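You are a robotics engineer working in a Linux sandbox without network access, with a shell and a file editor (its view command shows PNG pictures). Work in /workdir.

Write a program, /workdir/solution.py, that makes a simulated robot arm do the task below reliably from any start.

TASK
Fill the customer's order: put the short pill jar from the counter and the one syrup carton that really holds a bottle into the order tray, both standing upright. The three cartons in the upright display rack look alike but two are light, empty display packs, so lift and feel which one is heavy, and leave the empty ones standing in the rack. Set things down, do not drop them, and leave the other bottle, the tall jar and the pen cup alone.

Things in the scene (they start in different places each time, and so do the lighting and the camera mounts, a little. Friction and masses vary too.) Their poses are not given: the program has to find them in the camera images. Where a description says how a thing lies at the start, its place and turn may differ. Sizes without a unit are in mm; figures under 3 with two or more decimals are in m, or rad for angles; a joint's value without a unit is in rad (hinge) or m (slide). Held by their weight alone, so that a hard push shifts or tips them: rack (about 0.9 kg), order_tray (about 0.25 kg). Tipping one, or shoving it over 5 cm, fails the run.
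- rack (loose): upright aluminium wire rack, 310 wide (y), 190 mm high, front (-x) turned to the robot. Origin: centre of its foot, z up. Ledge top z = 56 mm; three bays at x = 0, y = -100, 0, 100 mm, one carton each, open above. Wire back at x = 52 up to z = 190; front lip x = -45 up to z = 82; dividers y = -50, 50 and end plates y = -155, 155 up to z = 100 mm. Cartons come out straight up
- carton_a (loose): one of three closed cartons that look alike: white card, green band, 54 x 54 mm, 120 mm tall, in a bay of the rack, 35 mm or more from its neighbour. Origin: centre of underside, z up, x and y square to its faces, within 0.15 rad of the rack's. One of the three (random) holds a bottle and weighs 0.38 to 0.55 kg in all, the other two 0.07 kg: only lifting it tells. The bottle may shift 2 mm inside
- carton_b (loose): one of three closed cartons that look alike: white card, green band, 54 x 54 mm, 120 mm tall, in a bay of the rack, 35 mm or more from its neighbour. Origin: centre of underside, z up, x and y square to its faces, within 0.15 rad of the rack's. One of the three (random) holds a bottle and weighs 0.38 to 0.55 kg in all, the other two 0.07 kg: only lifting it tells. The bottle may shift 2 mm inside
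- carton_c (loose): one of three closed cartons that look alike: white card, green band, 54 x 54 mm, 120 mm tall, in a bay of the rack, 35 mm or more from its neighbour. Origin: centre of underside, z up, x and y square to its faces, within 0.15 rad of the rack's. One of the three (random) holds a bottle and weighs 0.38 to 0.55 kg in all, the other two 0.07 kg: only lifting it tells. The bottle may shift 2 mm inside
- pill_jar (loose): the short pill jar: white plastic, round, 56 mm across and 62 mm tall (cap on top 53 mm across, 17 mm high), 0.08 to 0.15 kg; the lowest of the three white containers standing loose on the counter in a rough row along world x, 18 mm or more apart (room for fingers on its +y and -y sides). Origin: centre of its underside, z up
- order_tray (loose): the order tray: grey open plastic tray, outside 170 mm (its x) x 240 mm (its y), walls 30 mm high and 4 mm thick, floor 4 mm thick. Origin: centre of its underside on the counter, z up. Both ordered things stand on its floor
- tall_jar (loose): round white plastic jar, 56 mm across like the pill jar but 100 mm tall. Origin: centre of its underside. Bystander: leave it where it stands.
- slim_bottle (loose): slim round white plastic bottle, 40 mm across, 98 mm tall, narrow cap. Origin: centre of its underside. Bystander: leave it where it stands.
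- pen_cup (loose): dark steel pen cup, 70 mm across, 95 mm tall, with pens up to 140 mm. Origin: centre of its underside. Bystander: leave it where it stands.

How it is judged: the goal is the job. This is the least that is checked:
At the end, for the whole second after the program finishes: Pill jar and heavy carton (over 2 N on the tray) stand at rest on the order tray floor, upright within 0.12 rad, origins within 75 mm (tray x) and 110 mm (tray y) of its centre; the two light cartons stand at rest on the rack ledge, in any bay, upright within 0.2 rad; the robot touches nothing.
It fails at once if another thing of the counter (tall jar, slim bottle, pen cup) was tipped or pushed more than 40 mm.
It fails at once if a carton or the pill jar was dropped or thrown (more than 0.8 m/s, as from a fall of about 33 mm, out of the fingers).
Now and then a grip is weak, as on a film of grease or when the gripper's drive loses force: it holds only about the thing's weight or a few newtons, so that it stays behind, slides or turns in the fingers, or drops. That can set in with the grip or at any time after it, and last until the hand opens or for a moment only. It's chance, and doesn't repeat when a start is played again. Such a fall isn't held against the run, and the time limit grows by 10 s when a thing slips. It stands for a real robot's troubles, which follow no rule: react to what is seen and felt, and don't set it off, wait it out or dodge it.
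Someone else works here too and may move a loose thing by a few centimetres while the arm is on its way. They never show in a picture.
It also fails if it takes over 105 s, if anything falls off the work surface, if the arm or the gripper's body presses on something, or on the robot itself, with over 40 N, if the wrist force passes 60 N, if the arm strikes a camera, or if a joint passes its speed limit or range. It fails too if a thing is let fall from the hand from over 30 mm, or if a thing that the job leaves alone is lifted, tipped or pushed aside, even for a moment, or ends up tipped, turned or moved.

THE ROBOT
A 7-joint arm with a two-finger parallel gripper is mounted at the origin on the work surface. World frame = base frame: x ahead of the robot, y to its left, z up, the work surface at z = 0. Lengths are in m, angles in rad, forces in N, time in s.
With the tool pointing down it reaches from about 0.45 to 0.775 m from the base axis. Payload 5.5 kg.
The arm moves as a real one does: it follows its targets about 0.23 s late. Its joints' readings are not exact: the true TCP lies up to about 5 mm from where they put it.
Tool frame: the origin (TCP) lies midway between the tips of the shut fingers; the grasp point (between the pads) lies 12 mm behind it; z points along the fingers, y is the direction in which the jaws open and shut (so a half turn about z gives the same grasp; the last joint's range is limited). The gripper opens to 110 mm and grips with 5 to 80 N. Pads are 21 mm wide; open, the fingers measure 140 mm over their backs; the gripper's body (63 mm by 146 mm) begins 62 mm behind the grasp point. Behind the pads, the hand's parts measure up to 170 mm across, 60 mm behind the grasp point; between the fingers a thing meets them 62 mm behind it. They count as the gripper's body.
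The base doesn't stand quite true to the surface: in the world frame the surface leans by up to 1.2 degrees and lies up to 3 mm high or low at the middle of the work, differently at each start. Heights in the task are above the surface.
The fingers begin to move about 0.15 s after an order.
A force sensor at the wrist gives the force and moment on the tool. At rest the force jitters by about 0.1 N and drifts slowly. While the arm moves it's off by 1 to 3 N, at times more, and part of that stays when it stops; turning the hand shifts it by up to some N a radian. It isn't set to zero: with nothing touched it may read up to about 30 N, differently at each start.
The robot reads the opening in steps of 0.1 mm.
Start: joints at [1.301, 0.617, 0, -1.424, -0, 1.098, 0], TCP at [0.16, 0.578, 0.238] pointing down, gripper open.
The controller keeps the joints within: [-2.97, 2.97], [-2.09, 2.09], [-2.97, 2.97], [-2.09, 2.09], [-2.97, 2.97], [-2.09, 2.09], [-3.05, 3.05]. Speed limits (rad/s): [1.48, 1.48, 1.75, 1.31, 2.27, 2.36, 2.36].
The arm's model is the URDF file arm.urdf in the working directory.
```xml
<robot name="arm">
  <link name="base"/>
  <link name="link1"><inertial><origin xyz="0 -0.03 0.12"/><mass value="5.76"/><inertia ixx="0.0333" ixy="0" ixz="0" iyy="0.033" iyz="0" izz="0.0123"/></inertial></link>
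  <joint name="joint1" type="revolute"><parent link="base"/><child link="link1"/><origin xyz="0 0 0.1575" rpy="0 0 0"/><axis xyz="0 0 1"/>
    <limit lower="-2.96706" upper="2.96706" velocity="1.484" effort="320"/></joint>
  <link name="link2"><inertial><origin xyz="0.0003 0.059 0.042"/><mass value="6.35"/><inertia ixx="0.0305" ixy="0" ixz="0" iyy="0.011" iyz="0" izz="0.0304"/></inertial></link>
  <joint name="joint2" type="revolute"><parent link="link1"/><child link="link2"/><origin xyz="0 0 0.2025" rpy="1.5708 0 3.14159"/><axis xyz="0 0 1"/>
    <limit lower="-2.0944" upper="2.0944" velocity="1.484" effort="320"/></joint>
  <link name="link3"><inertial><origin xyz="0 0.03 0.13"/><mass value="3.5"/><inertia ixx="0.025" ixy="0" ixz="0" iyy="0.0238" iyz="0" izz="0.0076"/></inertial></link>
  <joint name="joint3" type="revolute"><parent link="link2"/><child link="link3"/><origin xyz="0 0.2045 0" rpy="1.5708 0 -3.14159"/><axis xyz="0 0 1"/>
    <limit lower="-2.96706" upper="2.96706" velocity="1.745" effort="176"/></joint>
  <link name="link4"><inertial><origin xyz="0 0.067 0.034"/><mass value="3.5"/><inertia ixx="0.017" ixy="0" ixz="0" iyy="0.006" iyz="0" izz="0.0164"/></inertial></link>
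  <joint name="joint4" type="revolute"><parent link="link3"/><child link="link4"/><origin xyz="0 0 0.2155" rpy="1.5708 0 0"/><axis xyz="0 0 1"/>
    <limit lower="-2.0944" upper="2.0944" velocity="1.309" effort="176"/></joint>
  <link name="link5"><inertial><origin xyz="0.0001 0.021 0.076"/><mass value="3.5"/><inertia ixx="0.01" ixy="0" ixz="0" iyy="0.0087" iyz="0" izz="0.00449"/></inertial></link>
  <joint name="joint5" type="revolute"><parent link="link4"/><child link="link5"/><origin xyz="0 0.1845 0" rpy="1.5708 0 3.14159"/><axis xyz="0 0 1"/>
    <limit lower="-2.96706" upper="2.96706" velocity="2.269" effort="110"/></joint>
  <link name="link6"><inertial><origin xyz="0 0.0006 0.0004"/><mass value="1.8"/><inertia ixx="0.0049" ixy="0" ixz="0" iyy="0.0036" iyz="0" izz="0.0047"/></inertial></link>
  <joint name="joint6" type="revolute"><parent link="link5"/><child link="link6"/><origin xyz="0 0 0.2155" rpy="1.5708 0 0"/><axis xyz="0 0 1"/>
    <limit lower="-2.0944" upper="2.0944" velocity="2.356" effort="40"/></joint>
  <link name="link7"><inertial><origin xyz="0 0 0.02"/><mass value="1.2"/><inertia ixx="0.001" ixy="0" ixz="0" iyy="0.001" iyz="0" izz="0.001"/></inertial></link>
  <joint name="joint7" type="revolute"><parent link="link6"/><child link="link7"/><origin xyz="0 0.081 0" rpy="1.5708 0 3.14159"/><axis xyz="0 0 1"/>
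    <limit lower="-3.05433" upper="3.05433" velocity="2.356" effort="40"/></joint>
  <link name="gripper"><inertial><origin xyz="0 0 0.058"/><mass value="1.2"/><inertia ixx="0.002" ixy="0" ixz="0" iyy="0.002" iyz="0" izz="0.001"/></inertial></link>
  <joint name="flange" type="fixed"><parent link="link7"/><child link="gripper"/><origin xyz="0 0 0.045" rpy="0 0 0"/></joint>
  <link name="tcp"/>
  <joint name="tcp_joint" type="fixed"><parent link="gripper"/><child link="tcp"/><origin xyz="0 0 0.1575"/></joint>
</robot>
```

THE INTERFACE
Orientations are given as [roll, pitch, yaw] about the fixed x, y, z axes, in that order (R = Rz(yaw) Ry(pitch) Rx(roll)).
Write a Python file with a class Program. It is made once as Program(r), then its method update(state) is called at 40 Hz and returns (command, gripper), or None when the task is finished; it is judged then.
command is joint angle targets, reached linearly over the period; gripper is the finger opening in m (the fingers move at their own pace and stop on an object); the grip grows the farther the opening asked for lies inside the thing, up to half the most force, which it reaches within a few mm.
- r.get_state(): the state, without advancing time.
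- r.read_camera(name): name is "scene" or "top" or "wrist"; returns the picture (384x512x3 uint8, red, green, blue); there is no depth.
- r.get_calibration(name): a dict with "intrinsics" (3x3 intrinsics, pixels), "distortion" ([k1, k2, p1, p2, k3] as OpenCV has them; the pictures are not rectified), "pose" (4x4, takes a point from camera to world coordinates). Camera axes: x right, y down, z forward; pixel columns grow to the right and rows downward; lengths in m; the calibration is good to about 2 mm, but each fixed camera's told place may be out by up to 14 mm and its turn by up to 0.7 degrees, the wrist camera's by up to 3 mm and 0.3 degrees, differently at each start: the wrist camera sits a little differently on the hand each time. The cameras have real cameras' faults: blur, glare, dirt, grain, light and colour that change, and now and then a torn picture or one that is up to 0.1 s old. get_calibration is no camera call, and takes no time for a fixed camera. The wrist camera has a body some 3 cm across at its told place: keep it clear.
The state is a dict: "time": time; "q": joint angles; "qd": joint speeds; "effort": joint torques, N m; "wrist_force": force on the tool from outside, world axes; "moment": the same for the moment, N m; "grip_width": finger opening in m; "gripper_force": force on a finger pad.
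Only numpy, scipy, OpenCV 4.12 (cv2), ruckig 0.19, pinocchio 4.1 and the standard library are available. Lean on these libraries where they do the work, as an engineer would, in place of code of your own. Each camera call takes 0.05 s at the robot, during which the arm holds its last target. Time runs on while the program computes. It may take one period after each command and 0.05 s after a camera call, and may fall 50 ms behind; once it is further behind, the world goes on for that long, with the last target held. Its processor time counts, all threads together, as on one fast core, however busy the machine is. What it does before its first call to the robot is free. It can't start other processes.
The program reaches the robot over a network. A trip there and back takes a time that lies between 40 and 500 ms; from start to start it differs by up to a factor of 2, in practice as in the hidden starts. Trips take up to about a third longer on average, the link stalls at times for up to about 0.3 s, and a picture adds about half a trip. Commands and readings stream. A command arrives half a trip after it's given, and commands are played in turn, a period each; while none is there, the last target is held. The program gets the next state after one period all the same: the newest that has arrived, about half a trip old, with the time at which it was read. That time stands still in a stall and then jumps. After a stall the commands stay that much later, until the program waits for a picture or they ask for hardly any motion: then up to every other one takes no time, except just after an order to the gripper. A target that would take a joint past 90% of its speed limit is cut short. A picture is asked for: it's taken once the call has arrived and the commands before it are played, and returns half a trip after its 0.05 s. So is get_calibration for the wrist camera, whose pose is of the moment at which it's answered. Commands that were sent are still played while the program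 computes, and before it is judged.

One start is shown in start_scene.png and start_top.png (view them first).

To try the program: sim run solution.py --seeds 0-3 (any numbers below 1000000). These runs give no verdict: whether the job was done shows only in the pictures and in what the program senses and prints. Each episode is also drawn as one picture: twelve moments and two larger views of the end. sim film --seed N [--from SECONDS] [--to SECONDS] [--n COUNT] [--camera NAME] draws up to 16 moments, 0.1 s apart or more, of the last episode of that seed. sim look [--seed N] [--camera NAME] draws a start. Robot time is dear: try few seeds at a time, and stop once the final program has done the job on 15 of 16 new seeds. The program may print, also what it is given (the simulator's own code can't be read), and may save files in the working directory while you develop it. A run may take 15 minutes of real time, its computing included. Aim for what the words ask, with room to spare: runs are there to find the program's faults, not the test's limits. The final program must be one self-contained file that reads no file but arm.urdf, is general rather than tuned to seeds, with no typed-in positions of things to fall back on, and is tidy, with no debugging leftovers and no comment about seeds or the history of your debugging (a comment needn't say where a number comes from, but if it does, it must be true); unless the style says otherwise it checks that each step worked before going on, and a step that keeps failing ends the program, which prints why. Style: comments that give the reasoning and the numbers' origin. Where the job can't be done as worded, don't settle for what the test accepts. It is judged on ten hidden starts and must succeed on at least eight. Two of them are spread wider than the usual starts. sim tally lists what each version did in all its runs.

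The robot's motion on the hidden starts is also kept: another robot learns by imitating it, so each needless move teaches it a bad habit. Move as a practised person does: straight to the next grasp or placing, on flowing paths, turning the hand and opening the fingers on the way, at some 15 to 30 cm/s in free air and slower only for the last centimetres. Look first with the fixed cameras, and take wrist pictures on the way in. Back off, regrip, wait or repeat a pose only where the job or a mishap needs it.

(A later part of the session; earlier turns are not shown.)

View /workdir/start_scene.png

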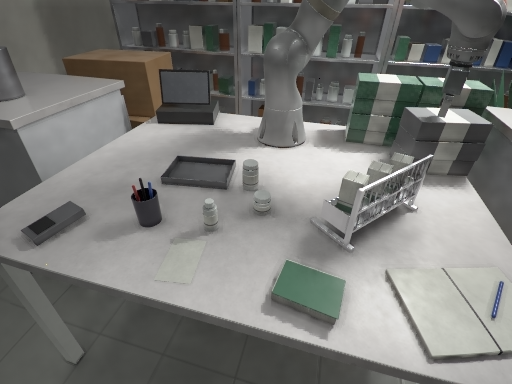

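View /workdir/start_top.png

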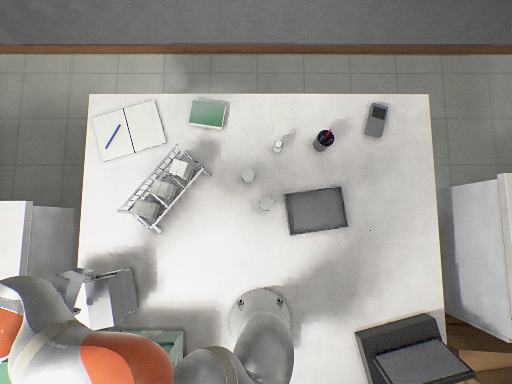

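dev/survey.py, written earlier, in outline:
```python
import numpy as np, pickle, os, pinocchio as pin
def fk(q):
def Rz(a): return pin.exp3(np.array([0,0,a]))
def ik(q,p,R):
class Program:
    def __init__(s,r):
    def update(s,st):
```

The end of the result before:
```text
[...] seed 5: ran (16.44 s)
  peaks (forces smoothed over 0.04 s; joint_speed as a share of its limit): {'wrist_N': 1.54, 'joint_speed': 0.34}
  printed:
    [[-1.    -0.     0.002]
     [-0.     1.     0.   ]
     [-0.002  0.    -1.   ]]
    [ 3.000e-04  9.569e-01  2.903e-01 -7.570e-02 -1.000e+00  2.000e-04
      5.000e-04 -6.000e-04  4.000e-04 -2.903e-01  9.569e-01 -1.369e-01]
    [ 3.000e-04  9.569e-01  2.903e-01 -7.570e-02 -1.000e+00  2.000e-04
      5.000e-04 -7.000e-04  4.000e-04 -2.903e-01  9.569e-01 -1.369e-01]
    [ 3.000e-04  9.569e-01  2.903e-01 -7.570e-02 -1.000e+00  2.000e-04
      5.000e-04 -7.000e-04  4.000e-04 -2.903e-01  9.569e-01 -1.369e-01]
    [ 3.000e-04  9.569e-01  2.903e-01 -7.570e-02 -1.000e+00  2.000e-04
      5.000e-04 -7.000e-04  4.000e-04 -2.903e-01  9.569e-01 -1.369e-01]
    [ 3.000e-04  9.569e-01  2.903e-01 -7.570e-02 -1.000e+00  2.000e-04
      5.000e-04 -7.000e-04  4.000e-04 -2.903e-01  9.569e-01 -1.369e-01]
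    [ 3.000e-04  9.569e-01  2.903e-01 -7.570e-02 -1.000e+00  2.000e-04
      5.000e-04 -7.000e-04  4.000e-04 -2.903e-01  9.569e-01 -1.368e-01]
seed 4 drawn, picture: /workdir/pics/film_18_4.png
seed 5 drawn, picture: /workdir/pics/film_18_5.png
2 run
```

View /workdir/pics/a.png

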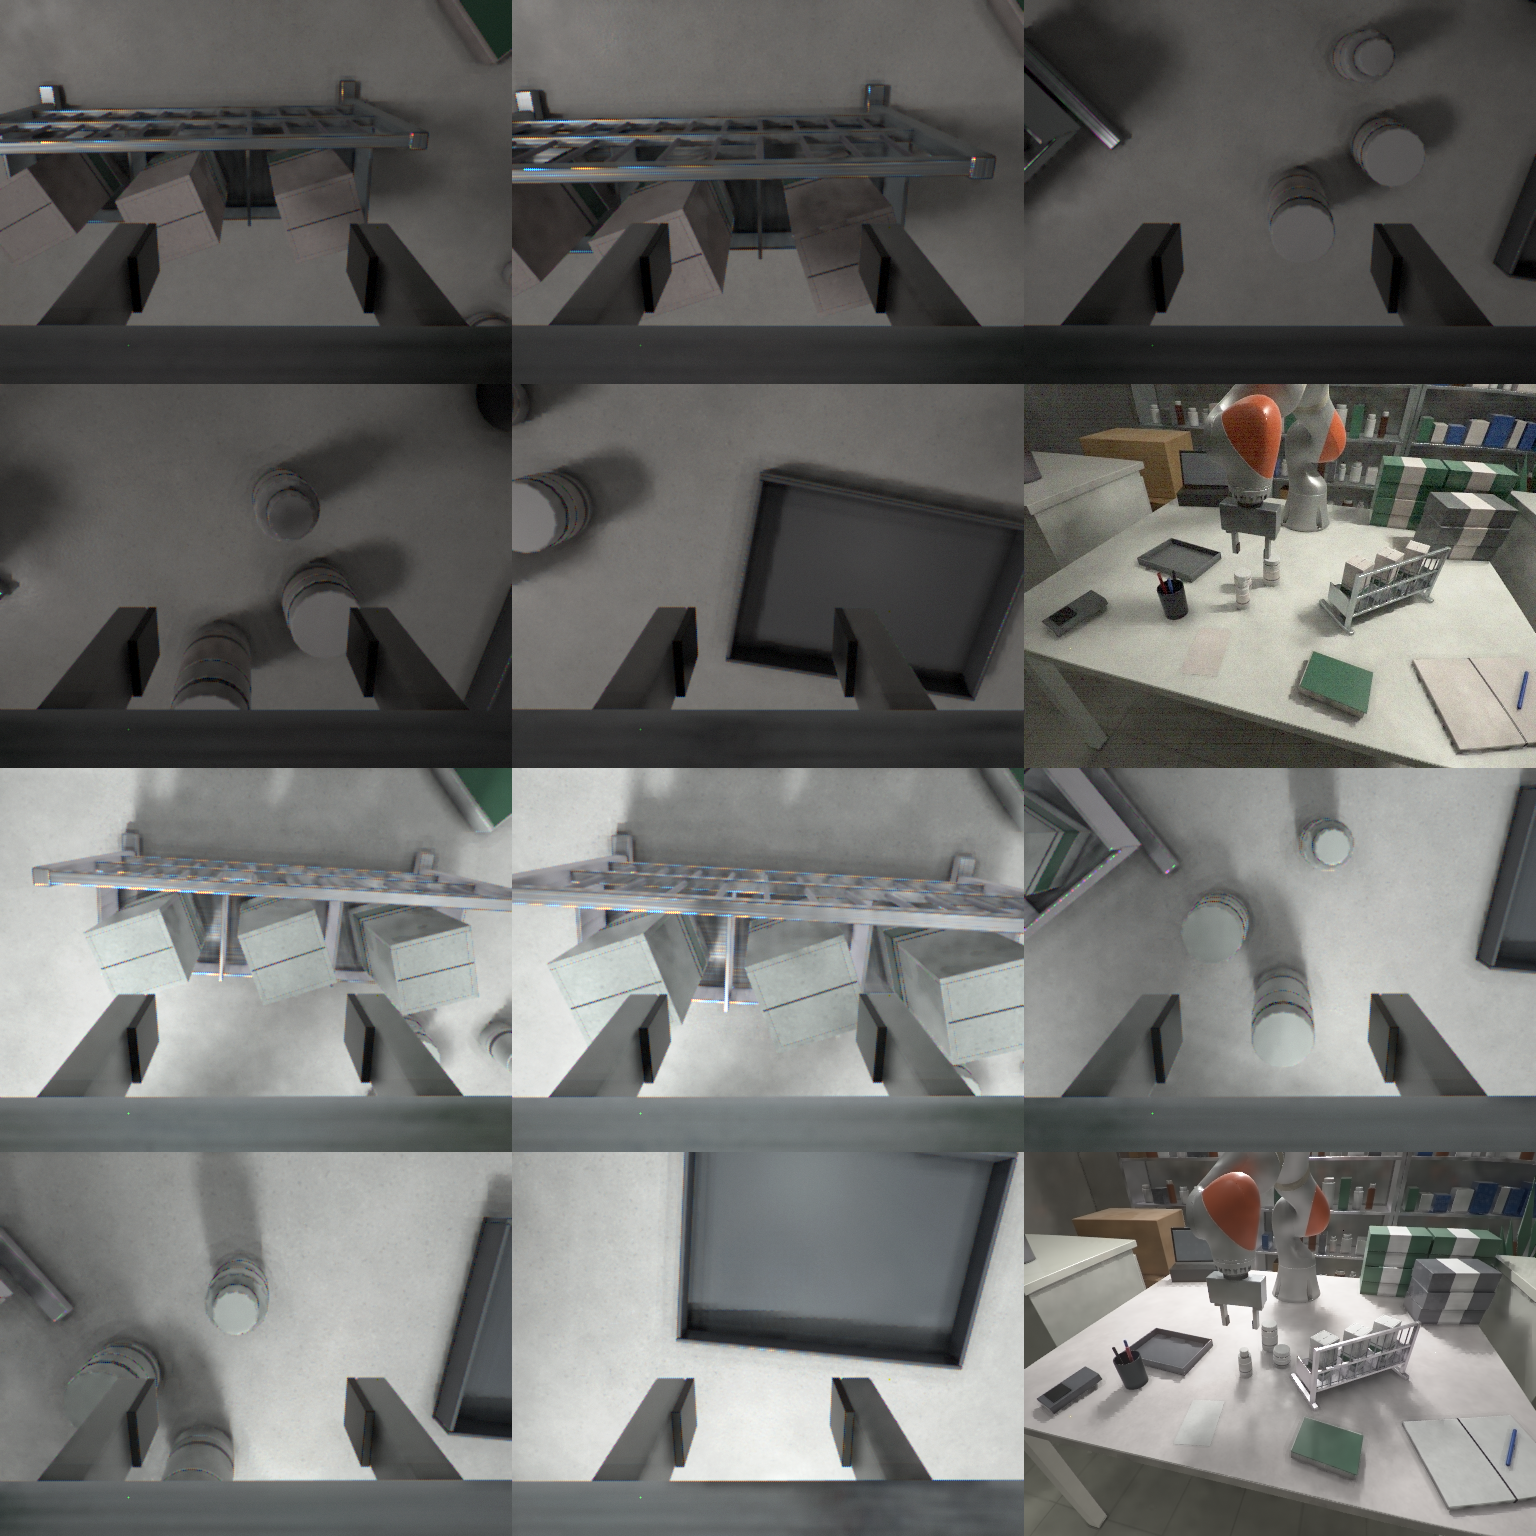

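```bash
cd /workdir; cat > dev/an.py <<'E'
import pickle,cv2,numpy as np,sys
sys.path.insert(0,"dev"); from survey import fk
np.set_printoptions(precision=3,suppress=True,linewidth=150)
log,p=pickle.load(open("data/s0.pkl","rb"))
for i in list(range(45,260,4)):
    st,c=log[i]
    print(i,round(st["time"],3),fk(c[0])[:3,3]*1000,(fk(st["q"])[:3,3]-fk(c[0])[:3,3])*1000,st["wrist_force"],st["grip_width"])
for k in range(2):
  log,p=pickle.load(open(f"data/s{k}.pkl","rb"))
  for x in p: print(x[1]["wrist_force"],x[1]["grip_width"],(np.linalg.inv(fk(x[1]["q"]))@x[2]["pose"])[:3,3]*1000)
for k in range(16):
    d=pickle.load(open(f"data/g{k}.pkl","rb")); print(d["wrist_cal"]["intrinsics"][:2,2],(np.linalg.inv(fk(d["state"]["q"]))@d["wrist_cal"]["pose"])[:3,3]*1000,d["state"]["grip_width"])
z=lambda im,s:cv2.resize(im,None,fx=s,fy=s,interpolation=cv2.INTER_CUBIC)
a=z(p[2][0][80:384],3); b=z(p[3][0][100:384],3)
cv2.imwrite("pics/a.png",np.vstack([a,b])[...,::-1])
E
python3 dev/an.py
```

View /workdir/pics/a.png

```text
45 1.075 [200. 560. 290.] [ -8.176   4.021 -10.857] [  2.584 -13.161  -1.538] 0.110037
49 1.167 [200. 560. 290.] [-4.072  2.093 -5.48 ] [  3.078 -13.089  -1.549] 0.110037
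53 1.85 [200.019 559.987 290.   ] [-0.029  0.019 -0.013] [  2.679 -13.085  -2.619] 0.110037
57 1.95 [200.498 559.659 290.   ] [-0.498  0.345 -0.002] [  2.511 -12.912  -2.62 ] 0.110037
61 2.058 [202.184 558.506 290.   ] [-2.186  1.496  0.003] [  2.648 -12.899  -2.486] 0.110037
65 2.167 [205.665 556.124 290.   ] [-5.632  3.856 -0.002] [  2.61  -12.951  -2.678] 0.100878
69 2.258 [211.365 552.224 290.   ] [-11.203   7.672   0.005] [  2.424 -12.852  -2.647] 0.07946399999999999
73 2.367 [219.554 546.621 290.   ] [-18.644  12.753  -0.001] [  2.224 -12.725  -2.543] 0.07546499999999999
77 2.467 [230.369 539.221 290.   ] [-27.615  18.893   0.002] [  1.964 -12.632  -2.378] 0.07507799999999999
81 2.567 [243.818 530.019 290.   ] [-37.587  25.72   -0.009] [  2.484 -12.824  -2.556] 0.074949
85 2.667 [259.803 519.082 290.   ] [-48.017  32.898  -0.003] [  2.454 -12.358  -2.13 ] 0.074949
89 2.758 [278.128 506.544 290.   ] [-59.187  40.59   -0.016] [  2.185 -12.574  -2.66 ] 0.074949
93 2.867 [298.518 492.593 290.   ] [-68.376  47.009  -0.006] [  1.493 -12.203  -2.944] 0.074949
97 2.958 [320.627 477.466 290.   ] [-78.661  54.171   0.004] [  2.751 -12.663  -2.355] 0.074949
101 3.067 [344.057 461.435 290.   ] [-85.42   58.979   0.01 ] [  1.985 -12.657  -2.742] 0.074949
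105 3.167 [368.369 444.8   290.   ] [-91.914  63.611   0.014] [  2.423 -13.065  -2.037] 0.074949
109 3.258 [393.098 427.881 290.   ] [-98.496  68.3     0.023] [  1.631 -12.448  -1.312] 0.074949
113 3.358 [417.767 411.002 290.   ] [-101.702   70.674    0.017] [  2.844 -11.929  -2.24 ] 0.074949
117 3.45 [441.901 394.489 290.   ] [-104.949   73.029    0.016] [  1.437 -13.085  -2.296] 0.074949
121 3.567 [465.04  378.657 290.   ] [-100.334   70.05     0.03 ] [  3.14  -12.981  -2.494] 0.074949
125 3.667 [486.755 363.799 290.   ] [-97.726  68.361   0.033] [  2.728 -12.27   -3.361] 0.074949
129 3.683 [506.659 350.181 290.   ] [-113.57    79.211    0.031] [  3.258 -12.043  -2.732] 0.074949
133 3.867 [524.422 338.027 290.   ] [-87.197  61.182   0.061] [  3.981 -13.087  -3.419] 0.074949
137 3.958 [539.788 327.514 290.   ] [-82.811  57.991   0.054] [  3.552 -13.025  -2.419] 0.074949
141 4.067 [552.583 318.759 290.   ] [-74.085  51.891   0.075] [  3.548 -12.729  -2.032] 0.074949
145 4.15 [562.736 311.812 290.   ] [-68.087  47.701   0.083] [  2.833 -13.075  -2.629] 0.074949
149 4.258 [570.286 306.647 290.   ] [-55.956  39.267   0.075] [  4.127 -12.188  -2.117] 0.074949
153 4.367 [575.399 303.148 290.   ] [-43.645  30.666   0.061] [  4.685 -13.324  -2.121] 0.074949
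157 4.45 [578.386 301.105 290.   ] [-35.065  24.64    0.047] [  4.004 -12.368  -1.991] 0.074949
161 4.567 [579.708 300.2   290.   ] [-23.08   16.23    0.039] [  3.769 -12.896  -2.427] 0.074949
165 4.658 [579.998 300.002 290.   ] [-15.342  10.779   0.01 ] [  4.216 -13.149  -2.71 ] 0.074949
169 4.758 [580. 300. 290.] [-8.893  6.249  0.006] [  3.61  -12.666  -2.526] 0.074949
173 4.867 [580. 300. 290.] [-4.353  3.038 -0.012] [  3.04  -12.92   -2.614] 0.074949
177 4.967 [580. 300. 290.] [-2.016  1.396 -0.024] [  3.139 -12.742  -2.567] 0.074949
181 5.058 [580. 300. 290.] [-0.93   0.641 -0.016] [  3.333 -12.618  -2.384] 0.074949
185 5.142 [580. 300. 290.] [-0.45   0.302 -0.006] [  3.366 -12.719  -2.459] 0.074949
189 5.85 [580.    300.    289.573] [-0.005  0.005  0.426] [  3.312 -12.898  -2.433] 0.074949
193 5.95 [580.  300.  285.6] [-0.007  0.001  4.399] [  3.285 -12.853  -2.599] 0.074949
197 6.042 [580.    300.    276.467] [ 0.012 -0.004 13.528] [  3.432 -13.004  -2.521] 0.074949
201 6.15 [580.    300.    263.506] [ 0.028  0.015 25.932] [  3.196 -12.829  -2.024] 0.074949
205 6.242 [580.    300.    249.698] [ 0.058  0.025 37.515] [  3.046 -12.816  -1.725] 0.074949
209 6.35 [580.    300.    238.351] [ 0.092  0.04  42.395] [  3.487 -13.187  -1.792] 0.074949
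213 6.45 [580.    300.    231.786] [ 0.158  0.084 39.274] [  3.318 -13.117  -2.296] 0.074949
217 6.542 [580.    300.    230.017] [ 0.177  0.092 30.263] [  3.589 -12.952  -2.988] 0.074949
221 6.65 [580. 300. 230.] [ 0.127  0.064 17.887] [  3.951 -12.646  -2.72 ] 0.074949
225 6.75 [580. 300. 230.] [0.053 0.023 9.201] [  3.37  -13.58   -3.245] 0.074949
229 6.825 [580. 300. 230.] [ 0.013 -0.     5.102] [  3.073 -13.031  -3.448] 0.074949
233 6.942 [580. 300. 230.] [-0.013 -0.004  1.905] [  3.221 -12.713  -3.013] 0.074949
237 7.042 [580. 300. 230.] [-0.011  0.005  0.795] [  3.248 -12.75   -2.641] 0.074949
241 7.708 [580.    299.819 230.012] [-0.003  0.179 -0.016] [  3.065 -13.019  -2.513] 0.074949
245 7.817 [580.    297.89  230.141] [ 0.002  2.112 -0.135] [  3.14  -12.969  -2.543] 0.074949
249 7.908 [580.    292.495 230.5  ] [ 0.005  7.5   -0.493] [  3.144 -13.024  -2.515] 0.074949
253 8.008 [580.    282.624 231.158] [-0.013 17.17  -1.147] [  3.294 -12.525  -2.453] 0.074949
257 8.108 [580.    267.881 232.141] [-0.024 30.62  -2.054] [  3.49  -12.291  -2.558] 0.074949
[  2.721 -13.063  -2.617] 0.110037 [ -75.671   -0.885 -137.075]
[  3.327 -12.829  -2.568] 0.074949 [ -75.698   -0.682 -136.847]
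[  3.057 -12.912  -2.521] 0.074949 [ -75.694   -0.651 -136.818]
[  3.849 -13.166  -2.827] 0.074949 [ -75.696   -0.69  -136.855]
[  3.799 -13.342  -2.416] 0.074949 [ -75.72    -0.689 -136.8  ]
[  3.698 -13.232  -2.552] 0.054050999999999995 [ -75.676   -0.697 -136.851]
[-12.662  -0.799  -3.757] 0.110037 [ -75.691   -0.692 -136.878]
[-12.797  -0.133  -3.841] 0.074949 [ -75.715   -0.736 -136.855]
[-12.728  -0.084  -3.882] 0.074949 [ -75.695   -0.667 -136.82 ]
[-12.534   0.772  -3.875] 0.074949 [ -75.697   -0.703 -136.859]
[-12.556   0.649  -3.619] 0.074949 [ -75.723   -0.702 -136.795]
[-12.451   0.698  -3.912] 0.054050999999999995 [ -75.69    -0.696 -136.86 ]
[253.028 173.652] [ -75.692   -0.67  -136.84 ] 0.110553
[253.028 173.652] [ -75.697   -0.659 -136.845] 0.110553
[253.028 173.652] [ -75.694   -0.66  -136.849] 0.110553
[253.028 173.652] [ -75.693   -0.661 -136.854] 0.110553
[253.028 173.652] [ -75.692   -0.654 -136.849] 0.110553
[253.028 173.652] [ -75.695   -0.658 -136.851] 0.110553
[253.028 173.652] [ -75.699   -0.666 -136.852] 0.110553
[253.028 173.652] [ -75.697   -0.655 -136.852] 0.110553
[253.028 173.652] [ -75.696   -0.654 -136.844] 0.110553
[253.028 173.652] [ -75.693   -0.657 -136.855] 0.110553
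[253.028 173.652] [ -75.699   -0.666 -136.854] 0.110553
[253.028 173.652] [ -75.696   -0.652 -136.853] 0.110553
[253.028 173.652] [ -75.69    -0.658 -136.846] 0.110553
[253.028 173.652] [ -75.694   -0.66  -136.846] 0.110553
[253.028 173.652] [ -75.692   -0.656 -136.844] 0.110553
[253.028 173.652] [ -75.698   -0.656 -136.857] 0.110553
```

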